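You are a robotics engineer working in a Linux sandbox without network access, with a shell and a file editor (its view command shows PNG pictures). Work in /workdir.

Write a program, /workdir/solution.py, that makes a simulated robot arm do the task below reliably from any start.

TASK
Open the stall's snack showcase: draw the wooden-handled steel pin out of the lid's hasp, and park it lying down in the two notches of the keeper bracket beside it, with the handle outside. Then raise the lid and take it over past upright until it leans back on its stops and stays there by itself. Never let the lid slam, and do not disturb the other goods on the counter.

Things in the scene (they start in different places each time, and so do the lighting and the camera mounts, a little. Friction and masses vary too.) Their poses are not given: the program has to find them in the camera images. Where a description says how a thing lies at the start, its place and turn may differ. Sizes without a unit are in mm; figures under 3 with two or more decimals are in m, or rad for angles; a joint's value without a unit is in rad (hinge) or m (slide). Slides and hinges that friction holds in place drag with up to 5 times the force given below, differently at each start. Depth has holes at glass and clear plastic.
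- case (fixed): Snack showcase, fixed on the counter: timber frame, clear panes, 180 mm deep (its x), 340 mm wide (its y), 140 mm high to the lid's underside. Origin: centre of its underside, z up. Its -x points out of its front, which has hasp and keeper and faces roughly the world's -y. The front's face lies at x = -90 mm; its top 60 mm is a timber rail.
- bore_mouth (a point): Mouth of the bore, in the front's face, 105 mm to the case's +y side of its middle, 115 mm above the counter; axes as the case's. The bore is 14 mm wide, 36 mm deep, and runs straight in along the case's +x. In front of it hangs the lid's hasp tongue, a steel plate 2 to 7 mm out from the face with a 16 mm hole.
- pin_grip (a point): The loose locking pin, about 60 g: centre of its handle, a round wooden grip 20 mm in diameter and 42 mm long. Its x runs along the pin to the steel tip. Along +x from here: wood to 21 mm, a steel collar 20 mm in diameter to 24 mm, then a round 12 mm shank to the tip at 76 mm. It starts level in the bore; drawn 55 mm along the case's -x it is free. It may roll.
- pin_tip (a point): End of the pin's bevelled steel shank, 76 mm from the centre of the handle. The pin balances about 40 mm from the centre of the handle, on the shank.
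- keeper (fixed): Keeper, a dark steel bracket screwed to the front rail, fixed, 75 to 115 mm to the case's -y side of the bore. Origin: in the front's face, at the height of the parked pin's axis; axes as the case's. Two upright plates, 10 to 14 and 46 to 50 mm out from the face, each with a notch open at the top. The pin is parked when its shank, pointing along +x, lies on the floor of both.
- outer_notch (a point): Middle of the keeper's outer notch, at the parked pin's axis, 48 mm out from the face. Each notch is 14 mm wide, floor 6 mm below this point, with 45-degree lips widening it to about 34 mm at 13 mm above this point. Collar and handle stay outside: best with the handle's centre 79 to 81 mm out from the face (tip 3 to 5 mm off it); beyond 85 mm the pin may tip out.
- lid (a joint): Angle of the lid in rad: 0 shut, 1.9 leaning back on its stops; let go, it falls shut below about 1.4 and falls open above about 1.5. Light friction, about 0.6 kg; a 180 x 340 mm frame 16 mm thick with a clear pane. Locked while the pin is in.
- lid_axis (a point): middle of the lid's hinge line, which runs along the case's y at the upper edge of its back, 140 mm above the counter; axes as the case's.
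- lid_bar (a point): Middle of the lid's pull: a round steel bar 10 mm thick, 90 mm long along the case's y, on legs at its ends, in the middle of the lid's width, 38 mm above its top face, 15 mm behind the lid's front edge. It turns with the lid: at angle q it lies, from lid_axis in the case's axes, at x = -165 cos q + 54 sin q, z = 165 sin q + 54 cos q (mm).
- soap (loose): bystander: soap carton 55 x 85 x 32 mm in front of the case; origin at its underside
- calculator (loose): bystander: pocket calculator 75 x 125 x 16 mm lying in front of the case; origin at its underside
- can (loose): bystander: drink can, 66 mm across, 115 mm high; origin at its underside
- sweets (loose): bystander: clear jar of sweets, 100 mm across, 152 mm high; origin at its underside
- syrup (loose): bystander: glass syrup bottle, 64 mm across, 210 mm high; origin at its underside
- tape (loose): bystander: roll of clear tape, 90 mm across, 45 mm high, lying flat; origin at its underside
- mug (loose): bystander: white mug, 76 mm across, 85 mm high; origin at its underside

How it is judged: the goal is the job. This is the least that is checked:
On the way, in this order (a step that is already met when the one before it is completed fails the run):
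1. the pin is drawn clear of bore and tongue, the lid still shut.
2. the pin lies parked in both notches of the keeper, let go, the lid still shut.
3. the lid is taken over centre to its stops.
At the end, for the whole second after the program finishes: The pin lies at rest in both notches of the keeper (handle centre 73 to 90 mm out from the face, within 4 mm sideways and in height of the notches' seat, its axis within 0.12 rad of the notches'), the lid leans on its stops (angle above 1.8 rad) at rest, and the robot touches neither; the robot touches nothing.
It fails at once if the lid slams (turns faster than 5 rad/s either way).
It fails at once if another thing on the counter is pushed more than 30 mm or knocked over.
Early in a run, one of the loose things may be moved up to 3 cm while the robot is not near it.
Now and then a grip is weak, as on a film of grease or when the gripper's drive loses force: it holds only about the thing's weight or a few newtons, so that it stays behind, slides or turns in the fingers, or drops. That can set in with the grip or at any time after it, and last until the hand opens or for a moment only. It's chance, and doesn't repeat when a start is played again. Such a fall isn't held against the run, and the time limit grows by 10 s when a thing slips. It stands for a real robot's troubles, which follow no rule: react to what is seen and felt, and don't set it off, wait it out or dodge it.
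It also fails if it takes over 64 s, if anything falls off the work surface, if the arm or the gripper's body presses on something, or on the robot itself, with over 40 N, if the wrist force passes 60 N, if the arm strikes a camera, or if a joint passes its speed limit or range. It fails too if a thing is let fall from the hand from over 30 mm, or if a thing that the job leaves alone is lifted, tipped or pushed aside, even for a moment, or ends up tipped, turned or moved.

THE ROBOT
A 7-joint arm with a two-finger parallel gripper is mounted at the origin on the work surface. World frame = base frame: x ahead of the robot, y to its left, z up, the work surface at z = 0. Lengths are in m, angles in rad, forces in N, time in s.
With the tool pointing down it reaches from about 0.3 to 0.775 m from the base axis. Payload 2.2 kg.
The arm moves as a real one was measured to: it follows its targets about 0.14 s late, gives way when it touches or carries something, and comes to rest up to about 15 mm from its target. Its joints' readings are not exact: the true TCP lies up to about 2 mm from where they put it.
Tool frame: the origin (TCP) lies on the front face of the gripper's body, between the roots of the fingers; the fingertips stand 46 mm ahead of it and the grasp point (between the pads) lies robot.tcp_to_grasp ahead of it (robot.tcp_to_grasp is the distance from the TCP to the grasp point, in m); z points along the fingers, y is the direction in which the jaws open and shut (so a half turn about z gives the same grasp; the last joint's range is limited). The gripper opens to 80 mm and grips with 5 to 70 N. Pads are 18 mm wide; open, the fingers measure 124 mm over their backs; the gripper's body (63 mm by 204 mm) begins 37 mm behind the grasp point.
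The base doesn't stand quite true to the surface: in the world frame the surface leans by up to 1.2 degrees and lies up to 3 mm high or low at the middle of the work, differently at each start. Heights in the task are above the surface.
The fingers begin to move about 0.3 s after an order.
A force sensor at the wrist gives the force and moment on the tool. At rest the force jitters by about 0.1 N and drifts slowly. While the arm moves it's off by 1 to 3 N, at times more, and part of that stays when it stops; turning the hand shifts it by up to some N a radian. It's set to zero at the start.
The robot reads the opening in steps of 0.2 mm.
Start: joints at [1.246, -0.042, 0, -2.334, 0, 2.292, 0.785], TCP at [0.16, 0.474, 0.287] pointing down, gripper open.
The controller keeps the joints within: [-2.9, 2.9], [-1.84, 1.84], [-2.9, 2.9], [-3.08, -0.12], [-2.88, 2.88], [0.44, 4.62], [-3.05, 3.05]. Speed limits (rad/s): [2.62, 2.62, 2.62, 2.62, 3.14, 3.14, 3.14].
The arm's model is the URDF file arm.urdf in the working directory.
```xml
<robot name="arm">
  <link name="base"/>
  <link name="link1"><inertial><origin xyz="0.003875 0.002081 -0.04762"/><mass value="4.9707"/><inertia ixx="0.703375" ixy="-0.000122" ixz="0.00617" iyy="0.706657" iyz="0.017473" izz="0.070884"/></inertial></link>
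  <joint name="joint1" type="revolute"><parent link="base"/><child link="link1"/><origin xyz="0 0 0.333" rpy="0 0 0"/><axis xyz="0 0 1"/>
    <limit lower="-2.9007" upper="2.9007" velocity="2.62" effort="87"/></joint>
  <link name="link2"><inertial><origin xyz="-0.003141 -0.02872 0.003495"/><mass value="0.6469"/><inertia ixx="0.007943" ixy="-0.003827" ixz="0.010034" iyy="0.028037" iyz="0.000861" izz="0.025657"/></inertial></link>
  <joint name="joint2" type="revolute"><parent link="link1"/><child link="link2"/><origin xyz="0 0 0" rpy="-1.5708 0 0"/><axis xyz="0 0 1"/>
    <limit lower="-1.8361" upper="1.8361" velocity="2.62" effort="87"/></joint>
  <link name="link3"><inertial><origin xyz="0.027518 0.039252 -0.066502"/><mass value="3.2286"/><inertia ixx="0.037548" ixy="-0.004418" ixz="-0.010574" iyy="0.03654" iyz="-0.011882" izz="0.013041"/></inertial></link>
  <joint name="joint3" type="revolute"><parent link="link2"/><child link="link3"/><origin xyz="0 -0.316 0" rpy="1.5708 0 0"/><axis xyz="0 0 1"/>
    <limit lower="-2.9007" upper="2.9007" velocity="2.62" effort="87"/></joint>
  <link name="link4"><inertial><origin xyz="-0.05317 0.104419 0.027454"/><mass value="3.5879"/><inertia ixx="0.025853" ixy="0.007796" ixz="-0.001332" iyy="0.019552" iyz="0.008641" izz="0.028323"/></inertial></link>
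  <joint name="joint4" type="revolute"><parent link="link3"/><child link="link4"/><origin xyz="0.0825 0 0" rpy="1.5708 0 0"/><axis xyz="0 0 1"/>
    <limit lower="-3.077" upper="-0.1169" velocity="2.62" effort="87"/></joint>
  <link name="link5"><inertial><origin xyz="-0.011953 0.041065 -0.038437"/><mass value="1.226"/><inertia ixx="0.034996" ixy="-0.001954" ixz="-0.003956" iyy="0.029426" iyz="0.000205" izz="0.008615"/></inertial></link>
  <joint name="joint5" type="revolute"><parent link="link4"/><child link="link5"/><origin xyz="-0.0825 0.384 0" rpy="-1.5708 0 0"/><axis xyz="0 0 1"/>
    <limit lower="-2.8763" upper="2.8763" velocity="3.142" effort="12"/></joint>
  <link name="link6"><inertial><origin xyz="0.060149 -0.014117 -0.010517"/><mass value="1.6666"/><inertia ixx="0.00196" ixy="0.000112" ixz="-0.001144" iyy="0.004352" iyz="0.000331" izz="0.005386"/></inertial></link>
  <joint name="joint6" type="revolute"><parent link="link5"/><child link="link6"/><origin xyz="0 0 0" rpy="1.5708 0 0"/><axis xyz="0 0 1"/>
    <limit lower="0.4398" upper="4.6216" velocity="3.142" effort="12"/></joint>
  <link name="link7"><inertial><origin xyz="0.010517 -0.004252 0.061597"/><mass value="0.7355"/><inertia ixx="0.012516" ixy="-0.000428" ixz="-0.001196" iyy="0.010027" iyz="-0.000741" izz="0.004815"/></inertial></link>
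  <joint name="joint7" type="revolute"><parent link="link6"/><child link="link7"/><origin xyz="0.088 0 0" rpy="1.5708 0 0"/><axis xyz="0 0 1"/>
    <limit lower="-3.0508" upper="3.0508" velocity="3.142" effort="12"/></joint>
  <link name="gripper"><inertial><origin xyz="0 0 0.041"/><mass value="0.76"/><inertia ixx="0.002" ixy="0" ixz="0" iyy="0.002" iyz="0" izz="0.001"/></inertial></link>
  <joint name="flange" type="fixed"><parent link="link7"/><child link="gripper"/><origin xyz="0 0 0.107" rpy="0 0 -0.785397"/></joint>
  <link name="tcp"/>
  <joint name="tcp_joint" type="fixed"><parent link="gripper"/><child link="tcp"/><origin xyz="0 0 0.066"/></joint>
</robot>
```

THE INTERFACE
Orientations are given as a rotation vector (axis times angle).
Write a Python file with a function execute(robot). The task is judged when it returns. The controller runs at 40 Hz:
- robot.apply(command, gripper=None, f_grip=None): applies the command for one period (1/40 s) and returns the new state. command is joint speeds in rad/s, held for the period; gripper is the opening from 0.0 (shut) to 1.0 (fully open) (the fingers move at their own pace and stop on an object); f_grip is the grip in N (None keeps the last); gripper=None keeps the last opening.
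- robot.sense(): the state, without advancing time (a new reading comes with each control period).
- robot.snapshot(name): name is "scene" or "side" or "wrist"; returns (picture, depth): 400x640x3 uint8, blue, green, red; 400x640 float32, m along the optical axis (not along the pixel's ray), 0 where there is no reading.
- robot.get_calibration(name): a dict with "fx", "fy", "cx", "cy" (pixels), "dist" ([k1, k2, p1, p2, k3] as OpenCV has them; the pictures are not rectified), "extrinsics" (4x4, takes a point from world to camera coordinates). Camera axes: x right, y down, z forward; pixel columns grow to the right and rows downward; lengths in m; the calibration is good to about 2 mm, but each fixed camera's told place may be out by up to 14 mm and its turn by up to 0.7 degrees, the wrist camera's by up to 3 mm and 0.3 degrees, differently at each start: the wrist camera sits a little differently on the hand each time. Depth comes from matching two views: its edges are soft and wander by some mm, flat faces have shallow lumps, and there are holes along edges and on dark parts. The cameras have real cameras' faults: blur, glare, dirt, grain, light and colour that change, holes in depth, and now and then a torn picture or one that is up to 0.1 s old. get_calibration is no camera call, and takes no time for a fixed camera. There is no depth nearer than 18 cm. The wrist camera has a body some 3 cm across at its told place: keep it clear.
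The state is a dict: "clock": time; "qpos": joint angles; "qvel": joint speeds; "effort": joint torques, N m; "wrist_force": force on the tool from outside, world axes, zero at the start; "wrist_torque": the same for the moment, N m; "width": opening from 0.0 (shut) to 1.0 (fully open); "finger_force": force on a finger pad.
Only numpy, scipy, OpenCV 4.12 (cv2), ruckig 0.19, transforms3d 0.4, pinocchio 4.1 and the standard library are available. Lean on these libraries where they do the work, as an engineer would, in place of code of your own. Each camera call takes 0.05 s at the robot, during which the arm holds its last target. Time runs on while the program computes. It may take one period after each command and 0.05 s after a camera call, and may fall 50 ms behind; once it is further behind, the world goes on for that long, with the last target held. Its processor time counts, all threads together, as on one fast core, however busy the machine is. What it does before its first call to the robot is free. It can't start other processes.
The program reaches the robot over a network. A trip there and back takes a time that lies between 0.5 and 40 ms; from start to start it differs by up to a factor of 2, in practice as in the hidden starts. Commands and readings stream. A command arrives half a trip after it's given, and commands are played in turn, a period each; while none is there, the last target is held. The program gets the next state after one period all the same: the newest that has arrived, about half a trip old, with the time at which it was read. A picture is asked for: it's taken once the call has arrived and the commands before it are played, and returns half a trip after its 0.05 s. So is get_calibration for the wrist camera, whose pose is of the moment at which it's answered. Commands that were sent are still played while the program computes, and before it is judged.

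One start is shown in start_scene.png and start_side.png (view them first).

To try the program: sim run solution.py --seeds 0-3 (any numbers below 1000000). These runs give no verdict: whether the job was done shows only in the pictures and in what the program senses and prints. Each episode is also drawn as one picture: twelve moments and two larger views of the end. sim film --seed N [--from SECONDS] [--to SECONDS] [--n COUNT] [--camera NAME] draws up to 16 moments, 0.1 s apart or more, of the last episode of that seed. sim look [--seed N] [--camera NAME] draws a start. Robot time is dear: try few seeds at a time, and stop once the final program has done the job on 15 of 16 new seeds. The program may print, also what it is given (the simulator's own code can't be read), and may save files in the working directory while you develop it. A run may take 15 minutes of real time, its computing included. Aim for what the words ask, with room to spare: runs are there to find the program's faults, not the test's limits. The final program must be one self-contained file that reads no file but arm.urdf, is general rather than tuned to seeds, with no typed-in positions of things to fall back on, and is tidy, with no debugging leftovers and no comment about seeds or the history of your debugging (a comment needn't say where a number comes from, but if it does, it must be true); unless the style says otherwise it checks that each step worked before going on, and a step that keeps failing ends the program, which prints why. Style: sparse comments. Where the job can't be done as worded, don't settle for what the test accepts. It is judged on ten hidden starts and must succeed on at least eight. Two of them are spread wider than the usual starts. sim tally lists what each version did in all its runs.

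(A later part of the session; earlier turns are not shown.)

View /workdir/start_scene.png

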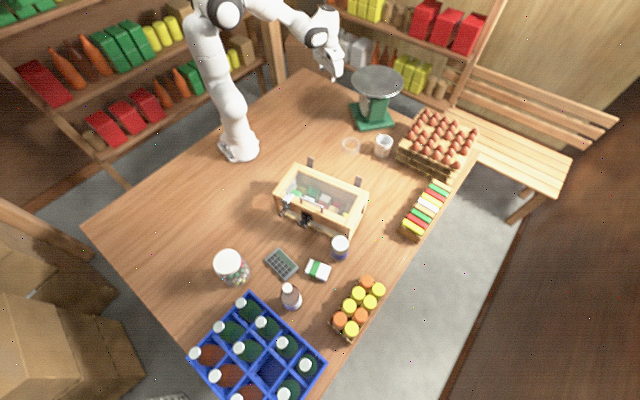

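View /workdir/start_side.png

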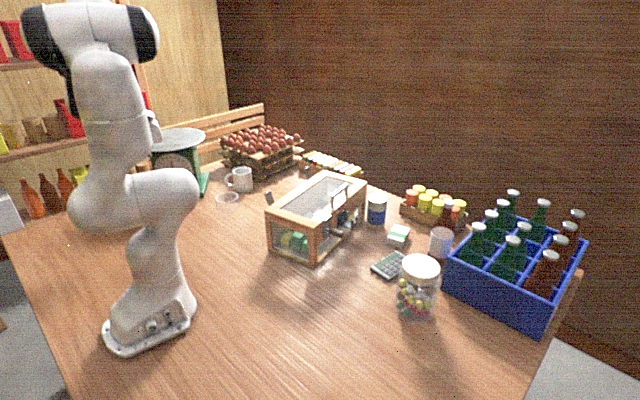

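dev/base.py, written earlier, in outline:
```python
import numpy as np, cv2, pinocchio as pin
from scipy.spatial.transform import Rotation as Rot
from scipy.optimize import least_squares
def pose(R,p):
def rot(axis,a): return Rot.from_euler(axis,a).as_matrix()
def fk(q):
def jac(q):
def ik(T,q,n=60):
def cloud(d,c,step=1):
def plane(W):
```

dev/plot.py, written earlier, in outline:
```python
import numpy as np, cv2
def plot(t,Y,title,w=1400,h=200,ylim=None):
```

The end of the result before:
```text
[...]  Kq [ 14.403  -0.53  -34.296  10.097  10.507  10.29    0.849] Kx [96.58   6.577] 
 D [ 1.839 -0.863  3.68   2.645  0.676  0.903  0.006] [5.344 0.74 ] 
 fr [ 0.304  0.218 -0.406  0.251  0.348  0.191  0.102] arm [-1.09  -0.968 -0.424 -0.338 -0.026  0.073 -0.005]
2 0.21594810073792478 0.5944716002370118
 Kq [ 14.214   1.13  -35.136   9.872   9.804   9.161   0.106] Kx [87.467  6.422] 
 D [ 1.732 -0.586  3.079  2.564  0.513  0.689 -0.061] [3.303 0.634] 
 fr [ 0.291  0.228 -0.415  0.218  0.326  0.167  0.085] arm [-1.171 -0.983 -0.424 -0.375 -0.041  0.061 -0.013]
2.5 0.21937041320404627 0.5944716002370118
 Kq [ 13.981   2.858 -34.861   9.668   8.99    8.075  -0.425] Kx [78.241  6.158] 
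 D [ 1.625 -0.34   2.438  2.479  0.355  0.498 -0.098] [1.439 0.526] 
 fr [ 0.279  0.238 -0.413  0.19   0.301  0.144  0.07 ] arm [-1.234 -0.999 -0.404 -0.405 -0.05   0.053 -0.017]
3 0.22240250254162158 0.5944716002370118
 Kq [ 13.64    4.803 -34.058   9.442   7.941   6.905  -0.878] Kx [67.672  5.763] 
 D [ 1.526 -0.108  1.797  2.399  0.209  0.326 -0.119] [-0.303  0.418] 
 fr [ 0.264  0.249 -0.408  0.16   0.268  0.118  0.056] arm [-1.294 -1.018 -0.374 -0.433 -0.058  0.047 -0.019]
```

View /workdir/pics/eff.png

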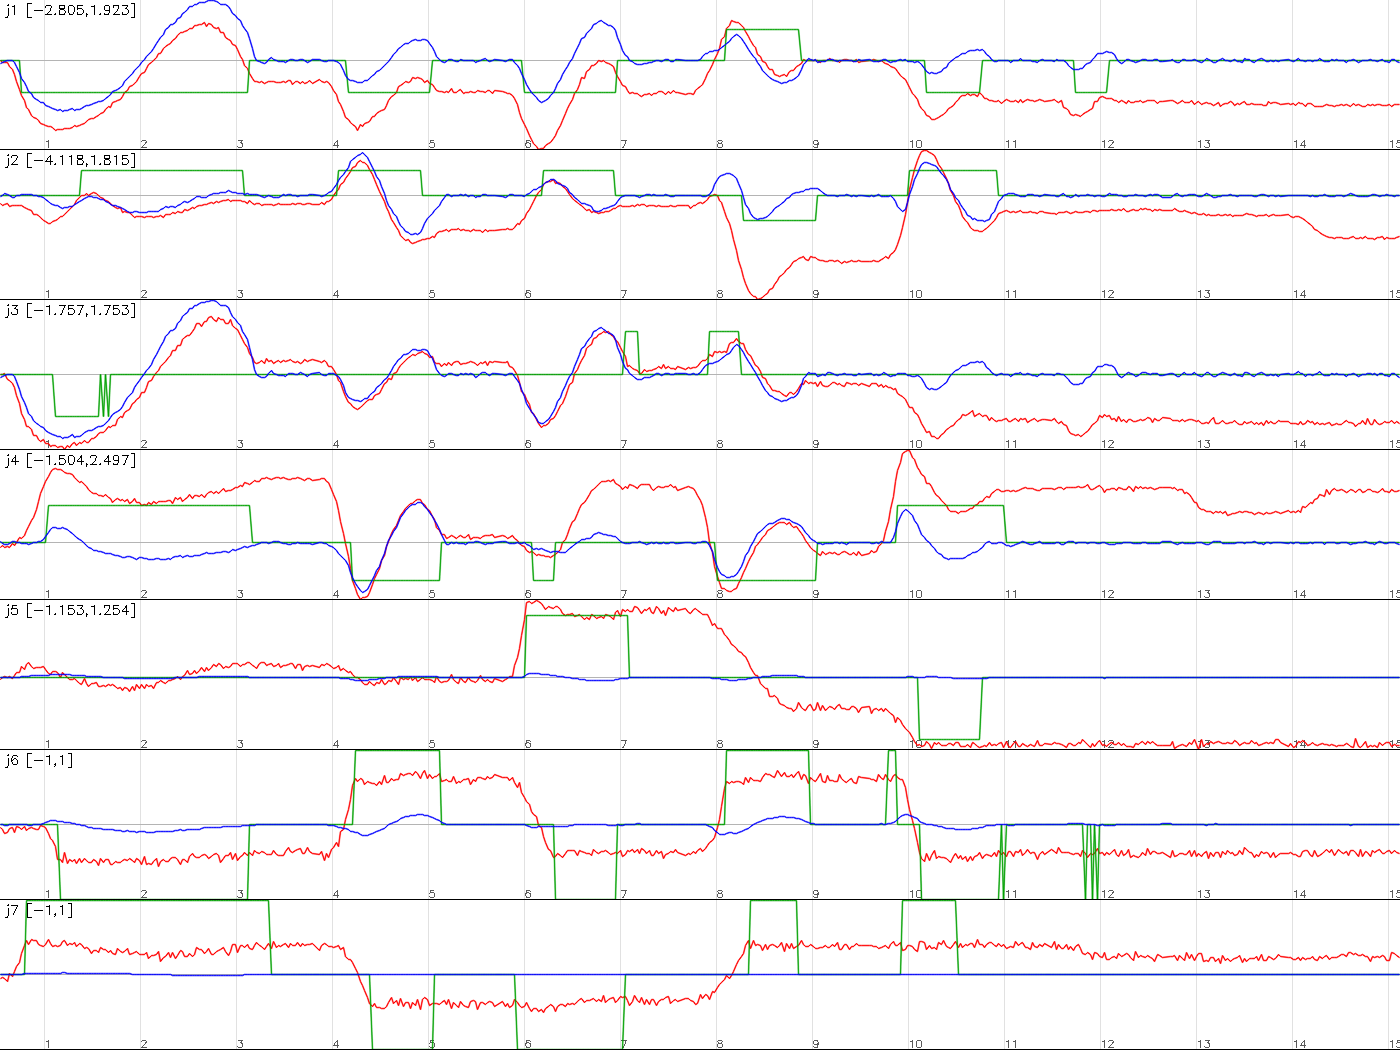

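```bash
cd /workdir; sed -i '/^for lag/,$d' dev/id.py; cat >> dev/id.py <<'E'
for lag in (0,.5,1,1.5,2,2.5,3):
    rows=[];rhs=[]
    for t,Q,M,V,A,E,tau,g,J in runs:
        n=np.arange(len(t)); e=np.array([np.interp(n-lag,n,Q[:,j]) for j in range(7)]).T-M
        for i in range(len(t)):
            Jl=J[i,:3].T@J[i,:3]; Jr=J[i,3:].T@J[i,3:]
            for j in range(7):
                    x=np.zeros(25); x[j]=e[i,j]; x[7]=(Jl@e[i])[j]; x[8]=(Jr@e[i])[j]; x[9+j]=-V[i,j]; x[16]=-(Jl@V[i])[j]; x[17]=-(Jr@V[i])[j]; x[18+j]=1
                    rows.append(x); rhs.append((E-g)[i,j])
    X=np.array(rows);y=np.array(rhs); c=np.linalg.lstsq(X,y,rcond=None)[0]; print(lag,np.std(X@c-y),np.std(y)); print(' Kq',c[:7],'Kx',c[7:9],'\n D',c[9:16],c[16:18],'\n off',c[18:25])
for t,Q,M,V,A,E,tau,g,J in runs:
    for j in range(7):
        k=abs(V[:,j])>.015; X=np.c_[np.sign(V[k,j]),np.ones(k.sum()),V[k,j],A[k,j]]; c=np.linalg.lstsq(X,(E-tau)[k,j],rcond=None)[0]; print(j+1,c,k.sum(),np.std(X@c-(E-tau)[k,j]).round(3))
E
python3 dev/id.py
```

```text
(array([0.025, 0.075, 0.083]), array([560,   2,   5]))
0 0.18031609386392458 0.9658090187976149
 Kq [39.029 31.804 53.455 23.823 36.391 24.938 11.36 ] Kx [340.763  11.655] 
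 D [5.958 5.905 8.973 5.789 3.94  2.693 1.291] [36.849  1.914] 
 off [-0.205 -0.1   -0.222  0.247  0.066  0.05  -0.066]
0.5 0.1633373342625484 0.9658090187976149
 Kq [41.421 30.658 50.841 25.062 35.296 24.63  10.367] Kx [374.524  14.342] 
 D [5.732 5.861 8.32  5.869 3.358 2.381 1.072] [36.849  2.096] 
 off [-0.179 -0.032 -0.195  0.189  0.053  0.036 -0.066]
1 0.15470144696785856 0.9658090187976149
 Kq [43.646 29.219 48.403 25.896 34.056 24.21   9.253] Kx [412.076  17.026] 
 D [5.414 5.813 6.562 5.851 2.783 2.044 0.876] [36.524  2.202] 
 off [-0.155  0.044 -0.172  0.127  0.037  0.02  -0.065]
1.5 0.15929732938262411 0.9658090187976149
 Kq [44.977 28.269 46.821 26.127 33.057 23.978  8.382] Kx [444.538  18.89 ] 
 D [4.95  5.799 4.115 5.681 2.251 1.715 0.731] [34.81   2.151] 
 off [-0.139  0.112 -0.159  0.075  0.023  0.006 -0.064]
2 0.17800772064280002 0.9658090187976149
 Kq [45.579 27.579 46.018 25.657 32.244 23.967  7.694] Kx [475.592  20.103] 
 D [4.38  5.818 0.301 5.389 1.763 1.402 0.634] [32.281  1.984] 
 off [-0.131  0.179 -0.155  0.03   0.009 -0.005 -0.063]
2.5 0.20304151994910327 0.9658090187976149
 Kq [45.263 27.669 46.058 24.655 31.847 24.23   7.408] Kx [496.383  20.332] 
 D [ 3.736  5.845 -3.571  4.984  1.321  1.105  0.576] [28.234  1.711] 
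 off [-0.132  0.228 -0.16   0.003 -0.002 -0.009 -0.064]
3 0.23538523241648474 0.9658090187976149
 Kq [44.106 28.27  46.968 22.978 31.785 24.8    7.451] Kx [511.265  19.716] 
 D [ 3.045  5.869 -8.436  4.492  0.915  0.821  0.549] [23.396  1.372] 
 off [-0.142  0.269 -0.177 -0.01  -0.01  -0.009 -0.065]
1 [ 0.87  -0.354 -0.797  0.014] 198 0.165
2 [ 1.464 -1.403  0.166  0.357] 177 0.108
3 [ 0.284  0.013 -1.319  0.248] 32 0.045
4 [ 0.875  0.707 -0.314  0.118] 222 0.084
5 [ 1.089  0.012 -0.065  0.032] 52 0.032
6 [0.499 0.106 0.009 0.06 ] 206 0.039
7 [ 0.403 -0.013 -0.098  0.027] 214 0.037
1 [ 0.911  0.154 -0.398  0.275] 217 0.055
2 [ 1.576 -1.283 -0.454  0.382] 211 0.147
3 [ 0.719  0.18  -3.251  0.234] 15 0.029
4 [ 0.848  0.849 -0.084  0.154] 246 0.067
5 [ 0.565  0.565 -0.115  0.029] 39 0.033
6 [ 0.499  0.111 -0.027  0.052] 223 0.039
7 [ 0.398 -0.009 -0.109  0.028] 210 0.035
1 [ 0.907 -0.449 -1.069 -0.031] 232 0.197
2 [ 1.319 -1.549  0.639  0.385] 192 0.127
3 [ 0.213  0.002 -1.592  0.138] 13 0.046
4 [ 0.886  0.691 -0.288  0.106] 208 0.098
5 [ 1.095  0.008 -0.095  0.03 ] 65 0.031
6 [0.504 0.102 0.018 0.06 ] 205 0.038
7 [ 0.401 -0.015 -0.085  0.03 ] 208 0.039
```

```bash
cd /workdir; cat > dev/fake.py <<'E'
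# offline arm model from the identification, for tuning the servo only
import numpy as np, pinocchio as pin
from collections import deque
class Fake:
    tcp_to_grasp=.0374
    def __init__(s,trip=.02,fs=1.,seed=0):
        s.m=pin.buildModelFromUrdf('arm.urdf'); s.d=s.m.createData(); s.f=s.m.getFrameId('gripper')
        s.q=np.array([1.246,-.042,0,-2.334,0,2.292,.785]); s.v=np.zeros(7); s.tg=s.q.copy(); s.t=0
        r=np.random.default_rng(seed)
        s.fr=np.array([.9,1.45,.9,.87,1.09,.5,.4])*fs*(1+.08*r.normal(size=7)); s.off=np.array([-.2,-1.4,0,.75,0,.1,0])+r.normal(size=7)*[.3,.3,.2,.2,.05,.03,.01]
        s.n=int(round(trip/.0025)); s.buf=deque([s.q.copy()]*(s.n+5)); s.log=[]
    def sense(s): return dict(clock=s.t,qpos=s.q.copy(),qvel=s.v.copy(),wrist_force=np.zeros(3),wrist_torque=np.zeros(3),width=1.,finger_force=0.)
    def apply(s,c,gripper=None,f_grip=None):
        h=.0025
        M=pin.crba(s.m,s.d,s.q).copy(); M=np.triu(M)+np.triu(M,1).T+np.diag([.25,.35,.2,.14,.03,.055,.03])
        J=pin.computeFrameJacobian(s.m,s.d,s.q,s.f,pin.LOCAL_WORLD_ALIGNED)
        K=np.diag([40,30,50,25,35,25,10.])+J.T@np.diag([400]*3+[15]*3)@J; D=np.diag([4,6,5,5,3,2,1.])+J.T@np.diag([37]*3+[2]*3)@J
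        A=M+h*D
        for i in range(10):
            s.tg=s.tg+np.asarray(c)*h; s.buf.append(s.tg); tg=s.buf.popleft()
            b=M@s.v+h*(K@(tg-s.q)-s.off); v=s.v.copy()
            for it in range(6):
                for j in range(7):
                    r=b[j]-A[j]@v+A[j,j]*v[j]; v[j]=np.sign(r)*max(0,abs(r)-h*s.fr[j])/A[j,j]
            s.v=v; s.q=s.q+h*v
        s.t+=.025; return s.sense()
E
cat > dev/tune.py <<'E'
import sys; sys.path.insert(0,'dev')
from base import *; from plot import *; from fake import Fake
from collections import deque
KQ=np.diag([40,30,50,25,35,25,10.]);KX=np.diag([400]*3+[15.]*3);DQ=np.diag([4,6,5,5,3,2,1.]);DX=np.diag([37]*3+[2.]*3)
FR=np.array([.9,1.4,.8,.87,1.05,.5,.4]);ROTOR=np.diag([.25,.35,.2,.14,.03,.055,.03]);FL=MODEL.getFrameId('gripper')
def run(P,trip,fs,seed):
    r=Fake(trip,fs,seed); s=r.sense(); ref=deque([s['qpos']]*4,maxlen=4); tg=s['qpos'].copy(); bias=np.array([0,-1.4,0,.75,0,.1,0]); log=[]; push=np.zeros(7)
    def step(q):
        nonlocal s,tg,bias,push
        ref.append(q); v=(ref[3]-ref[2])/DT; a=(ref[3]-2*ref[2]+ref[1])/DT**2
        e=ref[0]*P['lag']+ref[1]*(1-P['lag'])-s['qpos']
        J=pin.computeFrameJacobian(MODEL,DATA,q,FL,pin.LOCAL_WORLD_ALIGNED); K=KQ+J.T@KX@J; D=DQ+J.T@DX@J
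        M=pin.crba(MODEL,DATA,q)+ROTOR
        bias=bias+P['ki']*DT*(K@e)
        push+=P['lp']*(np.clip(v/P['v0']+e/P['e0'],-1,1)-push)
        new=q+P['kp']*e+np.linalg.solve(K,D@v+M@a+P['fc']*FR*push+bias)
        s=r.apply((new-tg)/DT); log.append((s['clock'],fk(s['qpos']),fk(ref[1]*P['lag']+ref[2]*(1-P['lag'])),abs(new-tg).max()/DT)); tg=new
    C=pose(rot('z',1.4),[.57,0,0]); ends=[]
    def front(x,y,z,tilt): return C@pose(rot('y',-tilt)@np.diag([-1.,1,-1]),[x,y,z])
    for T,dur in [(front(-.12,.04,.29,0),2.2),(front(-.135,.105,.16,.4),1.2),(front(-.123,.105,.115,.4),.8),(front(-.19,.105,.115,.4),1.2),(front(-.174,.01,.15,.4),1.),(front(-.174,.01,.115,.4),1.),(front(-.17,.01,.115,.4),.4)]:
        q0=ref[3];q1=ik(T,q0,20);n=int(dur/DT)
        for i in range(1,n+1):
            x=i/n; step(q0+(q1-q0)*(10*x**3-15*x**4+6*x**5))
        for i in range(12): step(q1)
        ends.append(len(log)-1)
    for i in range(60): step(q1)
    E=np.array([np.r_[(a-b)[:3,3]*1e3,pin.log3(a[:3,:3]@b[:3,:3].T)*1e3] for t,a,b,c in log])
    return np.array([l[0] for l in log]),E,ends,max(l[3] for l in log)
if __name__=='__main__':
    P0=dict(lag=.3,ki=2,kp=.3,fc=.85,v0=.01,e0=.002,lp=.5)
    conds=[(.002,1,0),(.02,.85,1),(.04,1.15,2),(.04,.9,3)]
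    for ch in [{},dict(ki=1),dict(ki=4),dict(kp=0),dict(kp=.7),dict(fc=.7),dict(fc=1),dict(e0=.001),dict(e0=.004),dict(v0=.03),dict(v0=.004),dict(lp=1),dict(lp=.25),dict(lag=0),dict(lag=.8)]:
        P={**P0,**ch}; R=[run(P,*c) for c in conds]
        print(ch,'end',[np.linalg.norm(E[e,:3],axis=1).mean().round(2) for t,E,e,m in R],'max',[np.linalg.norm(E[e[1]:,:3],axis=1).max().round(1) for t,E,e,m in R],'rot',np.mean([np.linalg.norm(E[e,3:],axis=1).mean() for t,E,e,m in R]).round(1),round(R[0][3],2))
        if not ch: cv2.imwrite('pics/tune.png',np.vstack([plot(t,E[:,:3],'err',ylim=(-6,6)) for t,E,e,m in R]))
E
python3 dev/tune.py | sed 's/np.float64//g'
```

View /workdir/pics/tune.png

```text
{} end [(1.25), (0.7), (1.5), (1.22)] max [(2.5), (2.0), (4.9), (4.1)] rot 2.8 1.36
{'ki': 1} end [(1.52), (0.73), (1.67), (1.3)] max [(2.7), (1.8), (4.6), (4.3)] rot 4.1 1.37
{'ki': 4} end [(0.73), (0.65), (1.09), (1.07)] max [(2.6), (2.5), (5.3), (4.5)] rot 2.1 1.36
{'kp': 0} end [(1.53), (0.8), (2.02), (1.32)] max [(3.1), (2.0), (4.9), (4.4)] rot 3.3 1.36
{'kp': 0.7} end [(1.12), (0.56), (1.24), (1.14)] max [(2.0), (1.9), (4.3), (3.8)] rot 2.5 1.37
{'fc': 0.7} end [(1.31), (0.85), (1.86), (1.32)] max [(2.7), (2.1), (5.7), (4.9)] rot 3.5 1.36
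{'fc': 1} end [(1.28), (0.65), (1.05), (1.26)] max [(2.7), (2.3), (4.4), (3.7)] rot 2.7 1.36
{'e0': 0.001} end [(1.06), (0.49), (1.49), (1.17)] max [(2.5), (1.8), (5.0), (4.2)] rot 2.8 1.35
{'e0': 0.004} end [(1.64), (0.82), (1.67), (1.4)] max [(2.7), (2.1), (4.9), (4.2)] rot 2.9 1.36
{'v0': 0.03} end [(1.25), (0.68), (1.49), (1.21)] max [(2.5), (2.2), (5.2), (4.1)] rot 3.0 1.36
{'v0': 0.004} end [(1.23), (0.64), (1.57), (1.12)] max [(2.5), (1.9), (5.0), (4.1)] rot 2.8 1.35
{'lp': 1} end [(1.33), (0.7), (1.45), (1.2)] max [(2.5), (1.8), (4.8), (3.9)] rot 2.9 1.36
{'lp': 0.25} end [(1.25), (0.71), (1.9), (1.1)] max [(2.8), (2.8), (5.9), (5.0)] rot 3.0 1.36
{'lag': 0} end [(1.11), (0.58), (1.86), (1.43)] max [(2.0), (2.4), (5.8), (5.0)] rot 3.2 1.37
{'lag': 0.8} end [(1.71), (1.07), (0.86), (0.74)] max [(3.9), (2.4), (3.8), (2.8)] rot 2.6 1.35
```

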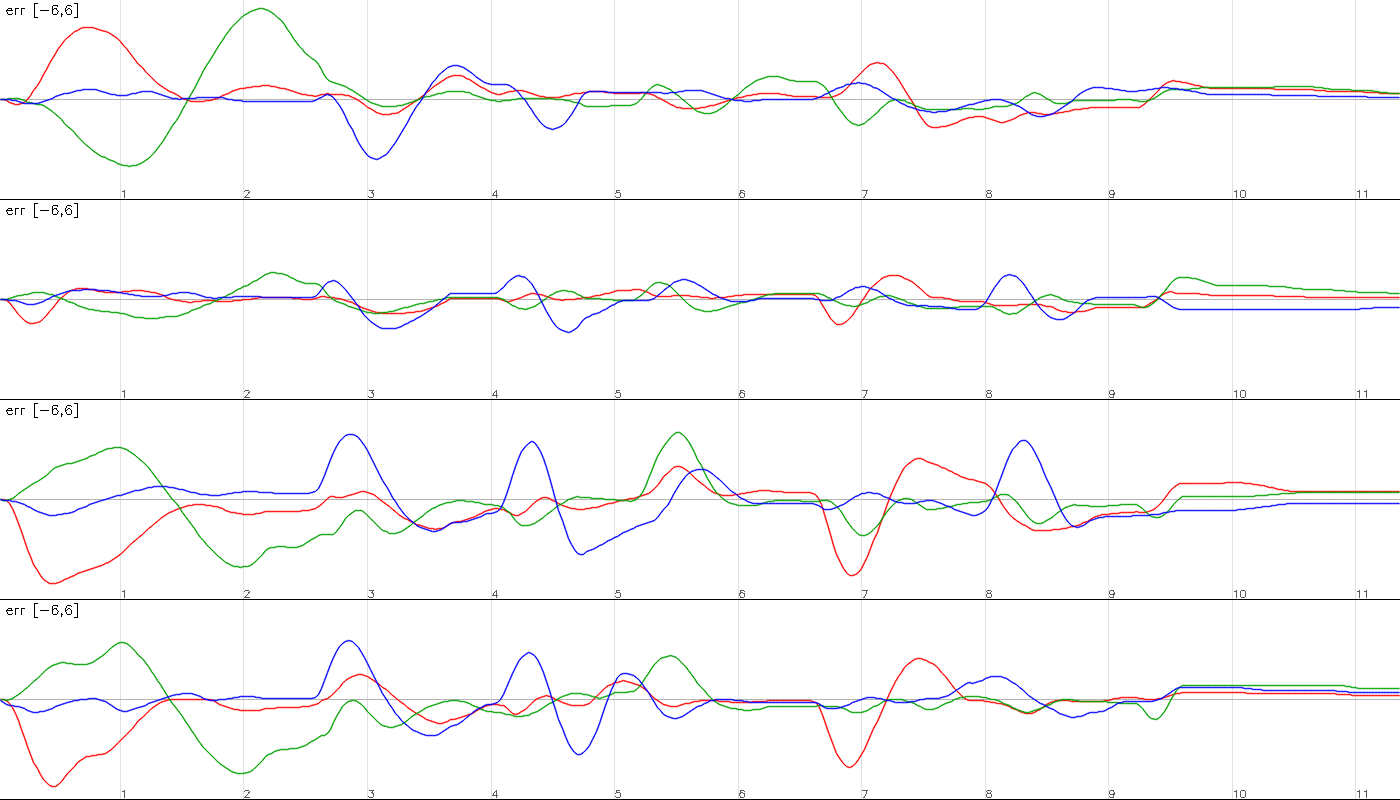

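```bash
cd /workdir; cat > solution.py <<'E'
"""Draw the showcase's locking pin, park it in the keeper, and lay the lid back on its stops."""
from collections import deque

import cv2
import numpy as np
import pinocchio as pin
from scipy.optimize import least_squares
from scipy.spatial.transform import Rotation

cv2.setNumThreads(1)

DT = 0.025
Q_MIN = np.array([-2.9, -1.84, -2.9, -3.08, -2.88, 0.44, -3.05]) + 0.08
Q_MAX = np.array([2.9, 1.84, 2.9, -0.12, 2.88, 4.62, 3.05]) - 0.08
FULL_OPENING = 0.08

# The arm's controller and friction, fitted to its joint torques.
JOINT_STIFFNESS = np.diag([40.0, 30, 50, 25, 35, 25, 10])
JOINT_DAMPING = np.diag([4.0, 6, 5, 5, 3, 2, 1])
HAND_STIFFNESS = np.diag([400.0] * 3 + [15.0] * 3)
HAND_DAMPING = np.diag([37.0] * 3 + [2.0] * 3)
ROTOR_INERTIA = np.diag([0.25, 0.35, 0.2, 0.14, 0.03, 0.055, 0.03])
FRICTION = np.array([0.9, 1.4, 0.8, 0.87, 1.05, 0.5, 0.4])
SAG = np.array([0, -1.4, 0, 0.75, 0, 0.1, 0])

# Case frame.
FACE_X = -0.09
BORE_Y, BORE_Z = 0.105, 0.115
HINGE = np.array([0.09, 0, 0.14])
LID_TOP = 0.156
LID_OPEN = 1.9
PARKED_X = FACE_X - 0.080

HANDLE_RADIUS, HANDLE_HALF, TIP_X = 0.010, 0.021, 0.076
PIN_TILT = 0.4


class Failure(Exception):
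    pass


def pose(rotation, position):
    T = np.eye(4)
    T[:3, :3], T[:3, 3] = rotation, position
    return T


def turn(axis, angle):
    return Rotation.from_euler(axis, angle).as_matrix()


def shift(x=0.0, y=0.0, z=0.0):
    return pose(np.eye(3), (x, y, z))


def transform(T, points):
    return points @ T[:3, :3].T + T[:3, 3]


def ease(s):
    return s ** 3 * (10 - 15 * s + 6 * s * s)


def blend(A, B, s):
    rotation = A[:3, :3] @ pin.exp3(s * pin.log3(A[:3, :3].T @ B[:3, :3]))
    return pose(rotation, (1 - s) * A[:3, 3] + s * B[:3, 3])


class Arm:
    """Servo for the grasp point, with feedforward against the arm's lag and friction."""

    def __init__(self, robot):
        self.robot = robot
        self.model = pin.buildModelFromUrdf("arm.urdf")
        self.data = self.model.createData()
        self.tcp = self.model.getFrameId("tcp")
        self.flange = self.model.getFrameId("gripper")
        self.tool = shift(z=robot.tcp_to_grasp)
        self.state = robot.sense()
        self.target = np.array(self.state["qpos"])
        self.refs = deque([self.target] * 4, maxlen=4)
        self.forces = deque([np.array(self.state["wrist_force"])], maxlen=8)
        self.zero = np.zeros(3)
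        self.bias = SAG.copy()
        self.push = np.zeros(7)
        self.load = np.zeros(3)
        self.opening, self.grip = FULL_OPENING, 20.0

    def fk(self, q):
        pin.framesForwardKinematics(self.model, self.data, q)
        return self.data.oMf[self.tcp].homogeneous @ self.tool

    def jacobian(self, q, frame):
        return pin.computeFrameJacobian(self.model, self.data, q, frame, pin.LOCAL_WORLD_ALIGNED)

    def ik(self, T, q, steps=40):
        goal = T @ np.linalg.inv(self.tool)
        for _ in range(steps):
            now = self.fk(q) @ np.linalg.inv(self.tool)
            error = np.r_[goal[:3, 3] - now[:3, 3], pin.log3(goal[:3, :3] @ now[:3, :3].T)]
            if np.abs(error).max() < 1e-6:
                break
            J = self.jacobian(q, self.tcp)
            J[:, 2] = 0
            dq = J.T @ np.linalg.solve(J @ J.T + 1e-6 * np.eye(6), error)
            q = np.clip(q + dq * min(1, 0.3 / np.abs(dq).max()), Q_MIN, Q_MAX)
        return q

    @property
    def hand(self):
        return self.fk(np.array(self.state["qpos"]))

    @property
    def goal(self):
        return self.fk(self.refs[-1])

    @property
    def width(self):
        return self.state["width"] * FULL_OPENING

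    @property
    def force(self):
        return np.mean(list(self.forces)[-4:], axis=0) - self.zero

    def tare(self):
        self.zero = np.mean(self.forces, axis=0)

    def step(self, q):
        refs = self.refs
        refs.append(q)
        speed = (refs[3] - refs[2]) / DT
        accel = np.clip((refs[3] - 2 * refs[2] + refs[1]) / DT ** 2, -5, 5)
        error = 0.6 * refs[0] + 0.4 * refs[1] - self.state["qpos"]
        J = self.jacobian(q, self.flange)
        K = JOINT_STIFFNESS + J.T @ HAND_STIFFNESS @ J
        D = JOINT_DAMPING + J.T @ HAND_DAMPING @ J
        M = pin.crba(self.model, self.data, q) + ROTOR_INERTIA
        limit = np.array([6, 6, 6, 5, 2, 2, 1])
        self.bias = np.clip(self.bias + 3.0 * DT * (K @ error), SAG - limit, SAG + limit)
        self.push += 0.5 * (np.clip(speed / 0.01 + error / 0.0012, -1, 1) - self.push)
        torque = D @ speed + M @ accel + 0.85 * FRICTION * self.push + self.bias
        torque += self.jacobian(q, self.tcp)[:3].T @ self.load
        target = np.clip(q + 0.5 * error + np.linalg.solve(K, torque), Q_MIN - 0.05, Q_MAX + 0.05)
        command = np.clip((target - self.target) / DT, -2.2, 2.2)
        self.target = self.target + command * DT
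        self.state = self.robot.apply(command, self.opening / FULL_OPENING, self.grip)
        self.forces.append(np.array(self.state["wrist_force"]))

    def hold(self, seconds):
        for _ in range(round(seconds / DT)):
            self.step(self.refs[-1])

    def settle(self, tolerance=0.001, timeout=0.8):
        self.hold(0.1)
        for _ in range(round(timeout / DT)):
            off = np.linalg.norm(self.hand[:3, 3] - self.goal[:3, 3])
            if off < tolerance and np.abs(self.state["qvel"]).max() < 0.02:
                break
            self.hold(DT)

    def swing(self, T, lift=0.0):
        """Move in joint space, over an arch of the given height."""
        start = self.refs[-1]
        end = self.ik(T, start)
        middle = (start + end) / 2
        arch = self.ik(shift(z=lift) @ self.fk(middle), middle) - middle
        n = round((0.7 + np.abs(end - start).max() / 1.0) / DT)
        for s in ease(np.arange(1, n + 1) / n):
            self.step(start + s * (end - start) + 4 * s * (1 - s) * arch)

    def follow(self, path, seconds, soft=None, stop=None):
        """Track path(0..1), yielding to force along the unit vectors in soft; False if stopped."""
        n = round(seconds / DT)
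        offset, drift = np.zeros(3), np.zeros(3)
        for s in ease(np.arange(1, n + 1) / n):
            if soft is not None:
                force = soft @ self.force
                excess = np.clip(force - np.clip(force, -1.5, 1.5), -8, 8)
                drift += 0.3 * (0.0025 * excess @ soft - drift)
                offset += drift * DT
            self.step(self.ik(shift(*offset) @ path(s), self.refs[-1], 3))
            if stop is not None and stop():
                return False
        return True

    def move(self, T, seconds=None, **options):
        start = self.goal
        if seconds is None:
            distance = np.linalg.norm(T[:3, 3] - start[:3, 3])
            angle = np.linalg.norm(pin.log3(start[:3, :3].T @ T[:3, :3]))
            seconds = 0.4 + max(1.7 * np.sqrt(distance), 1.1 * angle)
        return self.follow(lambda s: blend(start, T, s), seconds, **options)

    def fingers(self, opening, grip=None, soft=None):
        """Order an opening and wait until the fingers have come to rest."""
        self.opening, self.grip = opening, grip or self.grip
        widths = deque(maxlen=5)

        def resting():
            widths.append(self.width)
            return len(widths) == 5 and np.ptp(widths) < 0.0003

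        self.hold(0.4)
        self.move(self.goal, 1.5, soft=soft, stop=resting)


class Camera:
    def __init__(self, robot, name):
        self.robot, self.name = robot, name
        c = robot.get_calibration(name)
        self.matrix = np.array([[c["fx"], 0, c["cx"]], [0, c["fy"], c["cy"]], [0, 0, 1]])
        self.dist = np.array(c["dist"])
        pixels = np.mgrid[:400, :640][::-1].reshape(2, -1).T.astype(np.float32)
        rays = cv2.undistortPoints(pixels[:, None], self.matrix, self.dist)[:, 0]
        self.rays = np.c_[rays, np.ones(len(rays), np.float32)]

    def view(self, frames=1):
        shots = [self.robot.snapshot(self.name) for _ in range(frames)]
        place = np.linalg.inv(self.robot.get_calibration(self.name)["extrinsics"])
        return View(self, place, shots)


class View:
    def __init__(self, camera, place, shots):
        self.camera, self.place = camera, place
        self.picture = shots[-1][0]
        depths = np.sort([depth.ravel() for _, depth in shots], axis=0)
        self.depth = depths[len(shots) // 2]

    def points(self, frame=np.eye(4)):
        seen = self.depth > 0
        return transform(np.linalg.inv(frame) @ self.place, self.camera.rays[seen] * self.depth[seen, None])

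    def on_plane(self, frame, z):
        """Where each pixel's ray meets the frame's plane at height z, and the height read there."""
        T = np.linalg.inv(frame) @ self.place
        rays = self.camera.rays @ T[:3, :3].T
        height = np.where(self.depth > 0, T[2, 3] + rays[:, 2] * self.depth, np.nan)
        return T[:2, 3] + rays[:, :2] * ((z - T[2, 3]) / rays[:, 2:]), height


def within(points, x=(-9, 9), y=(-9, 9), z=(-9, 9)):
    low, high = np.array([x, y, z]).T
    return points[((points > low) & (points < high)).all(axis=1)]


def counter_frame(points):
    """A frame whose xy plane is the counter."""
    points = within(points[::7], z=(-0.045, 0.045))
    if len(points) < 500:
        raise Failure("the counter is not in view")
    A = np.c_[points[:, :2], np.ones(len(points))]
    keep = np.abs(points[:, 2] - np.median(points[:, 2])) < 0.015
    for tolerance in (0.008, 0.005, 0.003, 0.003):
        plane = np.linalg.lstsq(A[keep], points[keep, 2], rcond=None)[0]
        keep = np.abs(points[:, 2] - A @ plane) < tolerance
    return pose(pin.exp3(np.array([plane[1], -plane[0], 0])), (0, 0, plane[2]))


def locate_case(views):
    """Match the lid's frame to what the fixed cameras see at its height."""
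    cell, corner = 0.005, np.array([0.0, -0.5])
    grid = np.zeros((200, 200), np.float32)
    for view in views:
        points = within(view.points(), x=(0.15, 0.9), y=(-0.45, 0.45))
        points = transform(np.linalg.inv(counter_frame(points)), points)
        top = within(points, z=(LID_TOP - 0.014, LID_TOP + 0.01))
        column, row = ((top[:, :2] - corner) / cell).round().astype(int).T
        seen = np.zeros_like(grid)
        seen[row, column] = 1
        grid += cv2.dilate(seen, np.ones((3, 3))) / len(views)
    y, x = np.mgrid[-45:46, -45:46] * cell
    fits = []
    for yaw in np.pi / 2 + np.arange(-1.0, 1.01, 0.04):
        along, across = x * np.cos(yaw) + y * np.sin(yaw), y * np.cos(yaw) - x * np.sin(yaw)
        outside = np.maximum(np.abs(along) - 0.09, np.abs(across) - 0.17)
        frame = (outside > -0.03) & (outside < 0)
        kernel = frame - 0.5 * ((outside > 0.005) & (outside < 0.025)) - 0.3 * (outside < -0.045)
        score = cv2.filter2D(grid, -1, kernel / frame.sum(), borderType=cv2.BORDER_CONSTANT)
        _, best, _, place = cv2.minMaxLoc(score)
        fits.append((best, yaw, place))
    best, yaw, place = max(fits)
    if best < 0.45:
        return None
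    return pose(turn("z", yaw), np.r_[corner + cell * np.array(place), 0])


def align_case(view, case):
    """Set the case frame on the counter and square to the front's face."""
    counter = counter_frame(view.points())
    local = np.linalg.inv(counter) @ case
    case = counter @ pose(turn("z", np.arctan2(local[1, 0], local[0, 0])), np.r_[local[:2, 3], 0])
    face = within(view.points(case), x=(FACE_X - 0.04, FACE_X + 0.04), y=(-0.15, 0.15), z=(0.095, 0.146))
    if len(face) < 300:
        return None
    x, y = face[:, 0], face[:, 1]
    lines = []
    for slope in np.arange(-0.15, 0.151, 0.01):
        counts, edges = np.histogram(x - slope * y, bins=60, range=(FACE_X - 0.06, FACE_X + 0.06))
        counts = counts[1:] + counts[:-1]
        lines.append((counts.max(), slope, edges[counts.argmax() + 1]))
    line = max(lines)[1:]
    for tolerance in (0.003, 0.002, 0.002):
        keep = np.abs(x - np.polyval(line, y)) < tolerance
        line = np.polyfit(y[keep], x[keep], 1)
    if np.ptp(y[keep]) < 0.2:
        return None
    return case @ shift(x=line[1]) @ pose(turn("z", -np.arctan(line[0])), (0, 0, 0)) @ shift(x=-FACE_X)


def level_handle(points, y, reach, x_max):
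    """Centre of a handle that points along the case's x near the given y, at the bore's height."""
    points = within(points, x=(FACE_X - 0.14, x_max), y=(y - reach, y + reach), z=(BORE_Z - 0.003, BORE_Z + 0.018))
    if len(points) < 100:
        return None

    def radial(centre):
        return np.linalg.norm(points[:, 1:] - centre, axis=1) - HANDLE_RADIUS

    guess = np.median(points[:, 1:], axis=0) - (0, 0.008)
    centre = least_squares(radial, guess, loss="cauchy", f_scale=0.001).x
    crest = points[(np.abs(radial(centre)) < 0.002) & (points[:, 2] > centre[1] + 0.005), 0]
    if len(crest) < 80:
        return None
    near, far = np.percentile(crest, [10, 60])
    return np.r_[near - 0.2 * (far - near) + HANDLE_HALF, centre]


def keeper_y(view, case):
    """Middle of the keeper's outline against the counter; holes in depth count as keeper."""
    spots, height = view.on_plane(case, BORE_Z - 0.025)
    strip = (np.abs(spots[:, 0] - FACE_X + 0.029) < 0.008) & (np.abs(spots[:, 1] - 0.01) < 0.055)
    y, solid = spots[strip, 1], ~(height[strip] < 0.06)
    centres = np.arange(-0.016, 0.036, 0.001)
    middle = centres[np.argmax([solid[np.abs(y - c) < 0.016].mean() for c in centres])]
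    near = np.abs(y - middle) < 0.023
    if not 0.45 < solid[near].mean() < 0.9:
        return None
    return y[near & solid].mean()


def hand_at_front(position, tilt):
    """Hand pose in the case frame: jaws along y, leaning out by tilt, camera outermost."""
    return pose(turn("y", -tilt) @ np.diag([-1.0, 1, -1]), position)


def hand_at_bar(angle, tilt, back=0.0):
    """Hand pose in the case frame on the lid's bar, leaning toward the back by tilt."""
    bar = HINGE + turn("y", angle) @ (-0.165, 0, 0.054)
    return pose(turn("y", tilt) @ turn("z", -np.pi / 2) @ np.diag([1.0, -1, -1]), bar) @ shift(z=0.003 - back)


LOOKOUT = hand_at_front((-0.12, 0.04, 0.29), 0)


class Job:
    def __init__(self, robot):
        self.arm = Arm(robot)
        self.fixed = [Camera(robot, "scene"), Camera(robot, "side")]
        self.wrist = Camera(robot, "wrist")
        self.case = None
        self.keeper = None

    def look(self):
        self.arm.settle(0.003, 0.4)
        self.arm.hold(0.15)
        return self.wrist.view(3)

    def survey(self):
        arm = self.arm
        for _ in range(3):
            self.case = locate_case([camera.view() for camera in self.fixed])
            if self.case is not None:
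                break
        else:
            raise Failure("the case was not found")
        arm.swing(self.case @ LOOKOUT, lift=0.07)
        for _ in range(3):
            view = self.look()
            case = align_case(view, self.case)
            if case is None:
                continue
            handle = level_handle(view.points(case), BORE_Y, 0.032, FACE_X - 0.012)
            if handle is None:
                continue
            self.case = case @ shift(y=handle[1] - BORE_Y)
            self.keeper = keeper_y(view, self.case)
            print("handle", handle, "keeper", self.keeper)
            if self.keeper is not None:
                return np.array([handle[0], BORE_Y, handle[2]])
        raise Failure("the front, the pin or the keeper was not made out")

    def draw_pin(self, handle):
        arm, case = self.arm, self.case
        grasp = case @ hand_at_front(handle, PIN_TILT)
        arm.opening = 0.046
        arm.move(grasp @ shift(z=-0.05))
        arm.move(grasp)
        arm.settle()
        arm.hold(0.1)
        arm.tare()
        self.wrist.view()
        sideways = case[:3, 1:3].T
        arm.fingers(0, 50, soft=sideways)
        self.wrist.view()
        print("grip", arm.width, arm.force, np.linalg.inv(case) @ arm.hand[:, 3])
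        out = FACE_X - TIP_X - 0.018 - handle[0]
        arm.move(shift(*case[:3, 0] * out) @ arm.goal, 1.4, soft=sideways)
        arm.hold(0.2)
        self.wrist.view()

    def park_pin(self, height):
        arm, case = self.arm, self.case

        def at(x, y, z):
            return case @ hand_at_front((x, y, z), PIN_TILT)

        arm.move(at(PARKED_X - 0.012, BORE_Y - 0.02, height + 0.03))
        arm.move(at(PARKED_X - 0.004, self.keeper, height + 0.03))
        arm.settle()
        arm.hold(0.1)
        self.wrist.view()
        arm.tare()
        arm.move(at(PARKED_X - 0.003, self.keeper, height - 0.005), 1.5, soft=case[:3, 1:3].T)
        print("seat", arm.width, case[:3, :3].T @ arm.force, np.linalg.inv(case) @ arm.hand[:, 3])
        arm.move(shift(*case[:3, 0] * 0.003) @ arm.goal, 0.6, soft=case[:3, :3].T)
        print("seat", arm.width, case[:3, :3].T @ arm.force, np.linalg.inv(case) @ arm.hand[:, 3])
        self.wrist.view()
        arm.fingers(0.046)
        arm.move(arm.goal @ shift(z=-0.05))
        arm.opening = FULL_OPENING
        arm.move(case @ LOOKOUT)
        view = self.look()
        print("parked", level_handle(view.points(case), self.keeper, 0.025, FACE_X - 0.058))

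    def open_lid(self):
        arm, case = self.arm, self.case
        first, last = -0.7, 0.8
        arm.opening = 0.04
        arm.move(case @ hand_at_bar(0, first, 0.06))
        arm.move(case @ hand_at_bar(0, first))
        arm.settle()
        arm.tare()
        arm.fingers(0, 30)
        print("bar", arm.width, arm.force)

        def arc(s):
            angle = s * LID_OPEN
            tangent = case[:3, :3] @ turn("y", angle) @ (0.31, 0, 0.95)
            arm.load = tangent * 3.0 * np.cos(angle + 0.12) * min(1, s / 0.01)
            return case @ hand_at_bar(angle, first + (last - first) * s ** 1.3)

        arm.follow(arc, 5.0)
        arm.load = np.zeros(3)
        arm.hold(0.3)
        print("lid", arm.width, arm.force)
        self.wrist.view()
        arm.fingers(0.032)
        arm.move(arm.goal @ shift(z=-0.07))
        self.look()
        [camera.view() for camera in self.fixed]

    def run(self):
        handle = self.survey()
        self.draw_pin(handle)
        self.park_pin(handle[2])
        self.open_lid()


def execute(robot):
    try:
        Job(robot).run()
    except Failure as reason:
        print(f"Stopped: {reason}")
E
cat > dev/rec.py <<'E'

import pickle as _pk, time as _tm, traceback as _tb
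_execute=execute
class _Rec:
    def __init__(s,r): s.r=r; s.log=[]; s.shots=[]; s.tcp_to_grasp=r.tcp_to_grasp; s.cal={}
    def sense(s): return s.r.sense()
    def apply(s,c,g=None,f=None):
        g,f=_hook(s,g,f)
        st=s.r.apply(c,g,f); s.log.append((st,_JOB[0].arm.refs[-1] if _JOB else None,g,f)); return st
    def snapshot(s,n):
        im,d=s.r.snapshot(n); s.shots.append(dict(name=n,im=im,d=d,st=s.r.sense(),cal=None)); return im,d
    def get_calibration(s,n):
        c=s.r.get_calibration(n)
        for x in s.shots:
            if x['name']==n and x['cal'] is None: x['cal']=c
        return c
def _hook(s,g,f): return g,f
_JOB=[]
_init=Job.__init__
def _i(s,r): _init(s,r); _JOB.append(s)
Job.__init__=_i
def execute(robot):
    np.set_printoptions(precision=4,suppress=True)
    r=_Rec(robot)
    try: _execute(r)
    except Exception: print(_tb.format_exc())
    j=_JOB[0]; name='data/r_%d.pkl'%(_tm.time()*1000%1e9); print(name,'t=%.1f'%robot.sense()['clock'])
    _pk.dump(dict(log=r.log,shots=r.shots,case=j.case,keeper=j.keeper),open(name,'wb'))
E
cat > dev/go.sh <<'E'
#!/bin/bash
# usage: go.sh seeds [extra hook file]
cd /workdir; cat solution.py dev/rec.py $2 > dev/run.py; sim run dev/run.py --seeds $1
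E
chmod +x dev/go.sh
cat > dev/util.py <<'E'
import sys; sys.path[:0]=['dev','.']
import numpy as np, cv2, pickle, glob, time
import solution as S
from plot import *
from fake import Fake
np.set_printoptions(precision=4,suppress=True,linewidth=160)
_c={}
def cam(name,c):
    class R:
        def get_calibration(s,n): return c
    if name not in _c: _c[name]=S.Camera(R(),name)
    return _c[name]
def view(name,shots,c): return S.View(cam(name,c),np.linalg.inv(c['extrinsics']),shots)
ARM=S.Arm(Fake())
def load(f): return pickle.load(open(f,'rb'))
def groups(o):
    g=[]
    for s in o['shots']:
        if g and g[-1][-1]['cal'] is s['cal']: g[-1].append(s)
        else: g.append([s])
    return [(x[0]['name'],x[0]['st'],view(x[0]['name'],[(s['im'],s['d']) for s in x],x[0]['cal'])) for x in g if x[0]['cal'] is not None]
def sheet(ims,n=3):
    ims=list(ims)
    while len(ims)%n: ims.append(np.zeros_like(ims[0]))
    return np.vstack([np.hstack(ims[i:i+n]) for i in range(0,len(ims),n)])
E
cat > dev/t2.py <<'E'
from util import *
for f in sorted(glob.glob('data/p0_*.pkl')):
    o=load(f); t=time.time(); C=S.locate_case([view(n,[o[n][:2]],o[n][2]) for n in ('scene','side')]); print(C[:2,3],np.arctan2(C[1,0],C[0,0]),time.time()-t)
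for f in sorted(glob.glob('data/p1_*.pkl')):
    o=load(f)
    for s in o['shots'][:3]:
        t=time.time();v=view('wrist',[s[:2]],s[2]); C=S.align_case(v,o['C'])
        if C is None: print(None); continue
        h=S.level_handle(v.points(C),.105,.032,-.102); C=C@S.shift(y=h[1]-.105); P=v.points(C)
        print(C[:3,3],np.arctan2(C[1,0],C[0,0]).round(4),h,S.keeper_y(v,C),'lidtop',np.median(S.within(P,(-.088,-.07),(-.1,.06),(.14,.17))[:,2]).round(4),'lips',np.percentile(S.within(P,(-.15,-.1),(-.03,.06),(.1,.15))[:,2],97).round(4),round(time.time()-t,2))
# kinematics over case poses
for x,y,yaw in [(.57,0,0),(.48,-.12,.5),(.48,-.12,-.5),(.66,.15,.5),(.66,.15,-.5),(.66,-.12,.5),(.48,.15,-.5)]:
    C=S.pose(S.turn('z',np.pi/2+yaw),(x,y,0)); q=ARM.refs[-1]; Q=[];sv=[];er=[]
    Ts=[S.LOOKOUT,S.hand_at_front((-.123,.105,.115),.4),S.hand_at_front((-.17,-.01,.115),.4),S.LOOKOUT]+[S.hand_at_bar(1.9*s,-.7+1.5*s**1.3) for s in np.linspace(0,1,20)]+[S.hand_at_bar(1.9,.8,.07)]
    for T in Ts:
        q=ARM.ik(C@T,q); Q.append(q); sv.append(np.linalg.svd(np.delete(ARM.jacobian(q,ARM.tcp),2,1))[1][-1]); er.append(abs(ARM.fk(q)-C@T).max())
    print(x,y,yaw,np.min(Q,0).round(2),np.max(Q,0).round(2),round(min(sv),3),round(max(er),4))
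E
python3 dev/t2.py
```

```text
[0.575 0.025] 1.7707963267948976 0.2711527347564697
[ 0.54  -0.065] 1.2907963267948972 0.2029862403869629
[ 0.54  -0.065] 1.6107963267948977 0.20296907424926758
[0.62 0.01] 1.3307963267948972 0.20225048065185547
[0.57 0.1 ] 1.3307963267948972 0.20439410209655762
[0.595 0.065] 1.4507963267948973 0.19934391975402832
[ 0.5483 -0.0565  0.0052] 1.2812 [-0.1215  0.1005  0.1132] 0.02693337600769858 lidtop 0.156 lips 0.1234 0.12
[ 0.548  -0.0565  0.0055] 1.2795 [-0.1242  0.101   0.1135] 0.02796332637114649 lidtop 0.156 lips 0.1245 0.11
[ 0.5477 -0.0573  0.0063] 1.2783 [-0.1254  0.1011  0.1133] None lidtop 0.1561 lips 0.1249 0.08
[0.572  0.0353 0.0023] 1.7914 [-0.1221  0.1043  0.1132] 0.006752816002784374 lidtop 0.1559 lips 0.1231 0.06
[0.5719 0.035  0.0024] 1.7924 [-0.124   0.1044  0.1132] 0.007166869955909913 lidtop 0.1558 lips 0.1245 0.08
[0.5719 0.0343 0.0033] 1.7921 [-0.1249  0.1045  0.1133] None lidtop 0.1558 lips 0.1245 0.07
[ 0.62    0.0094 -0.0004] 1.3159 [-0.1235  0.1038  0.1139] 0.01890837213414933 lidtop 0.1569 lips 0.1238 0.07
[0.6203 0.0095 0.0002] 1.3194 [-0.1248  0.1031  0.114 ] 0.018916610436244784 lidtop 0.1569 lips 0.1252 0.07
[0.6201 0.0094 0.0016] 1.3193 [-0.1258  0.1034  0.114 ] None lidtop 0.1569 lips 0.1254 0.07
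0.57 0 0 [-0.37  0.03  0.   -2.34 -0.66  1.43  0.06] [ 0.62  0.54  0.   -1.42  0.72  2.37  2.13] 0.135 0.0
0.48 -0.12 0.5 [-0.61 -0.49  0.   -2.72 -0.99  1.6  -0.32] [ 0.6   0.7   0.   -1.57  0.37  2.29  1.4 ] 0.148 0.0
0.48 -0.12 -0.5 [-0.68 -0.28  0.   -2.73 -0.54  1.26 -2.97] [ 0.34  0.57  0.   -1.3   0.89  2.55  1.67] 0.118 1.4404
0.66 0.15 0.5 [-0.1   0.34  0.   -1.7  -0.8   1.58  0.11] [ 0.8   1.12  0.   -0.84  0.58  2.07  1.89] 0.054 0.0
0.66 0.15 -0.5 [-0.04  0.11  0.   -2.41 -0.36  0.92 -2.97] [ 0.54  1.12  0.   -0.52  1.13  2.77  1.79] 0.008 0.937
0.66 -0.12 0.5 [-0.48 -0.    0.   -2.2  -1.03  1.13 -0.06] [ 0.38  1.26  0.   -0.41  0.44  2.29  1.51] 0.005 0.054
0.48 0.15 -0.5 [-0.01 -0.43  0.   -2.9  -0.42  0.71 -2.97] [ 0.67  1.25  0.   -0.23  1.4   2.88  1.86] 0.032 1.2176
```

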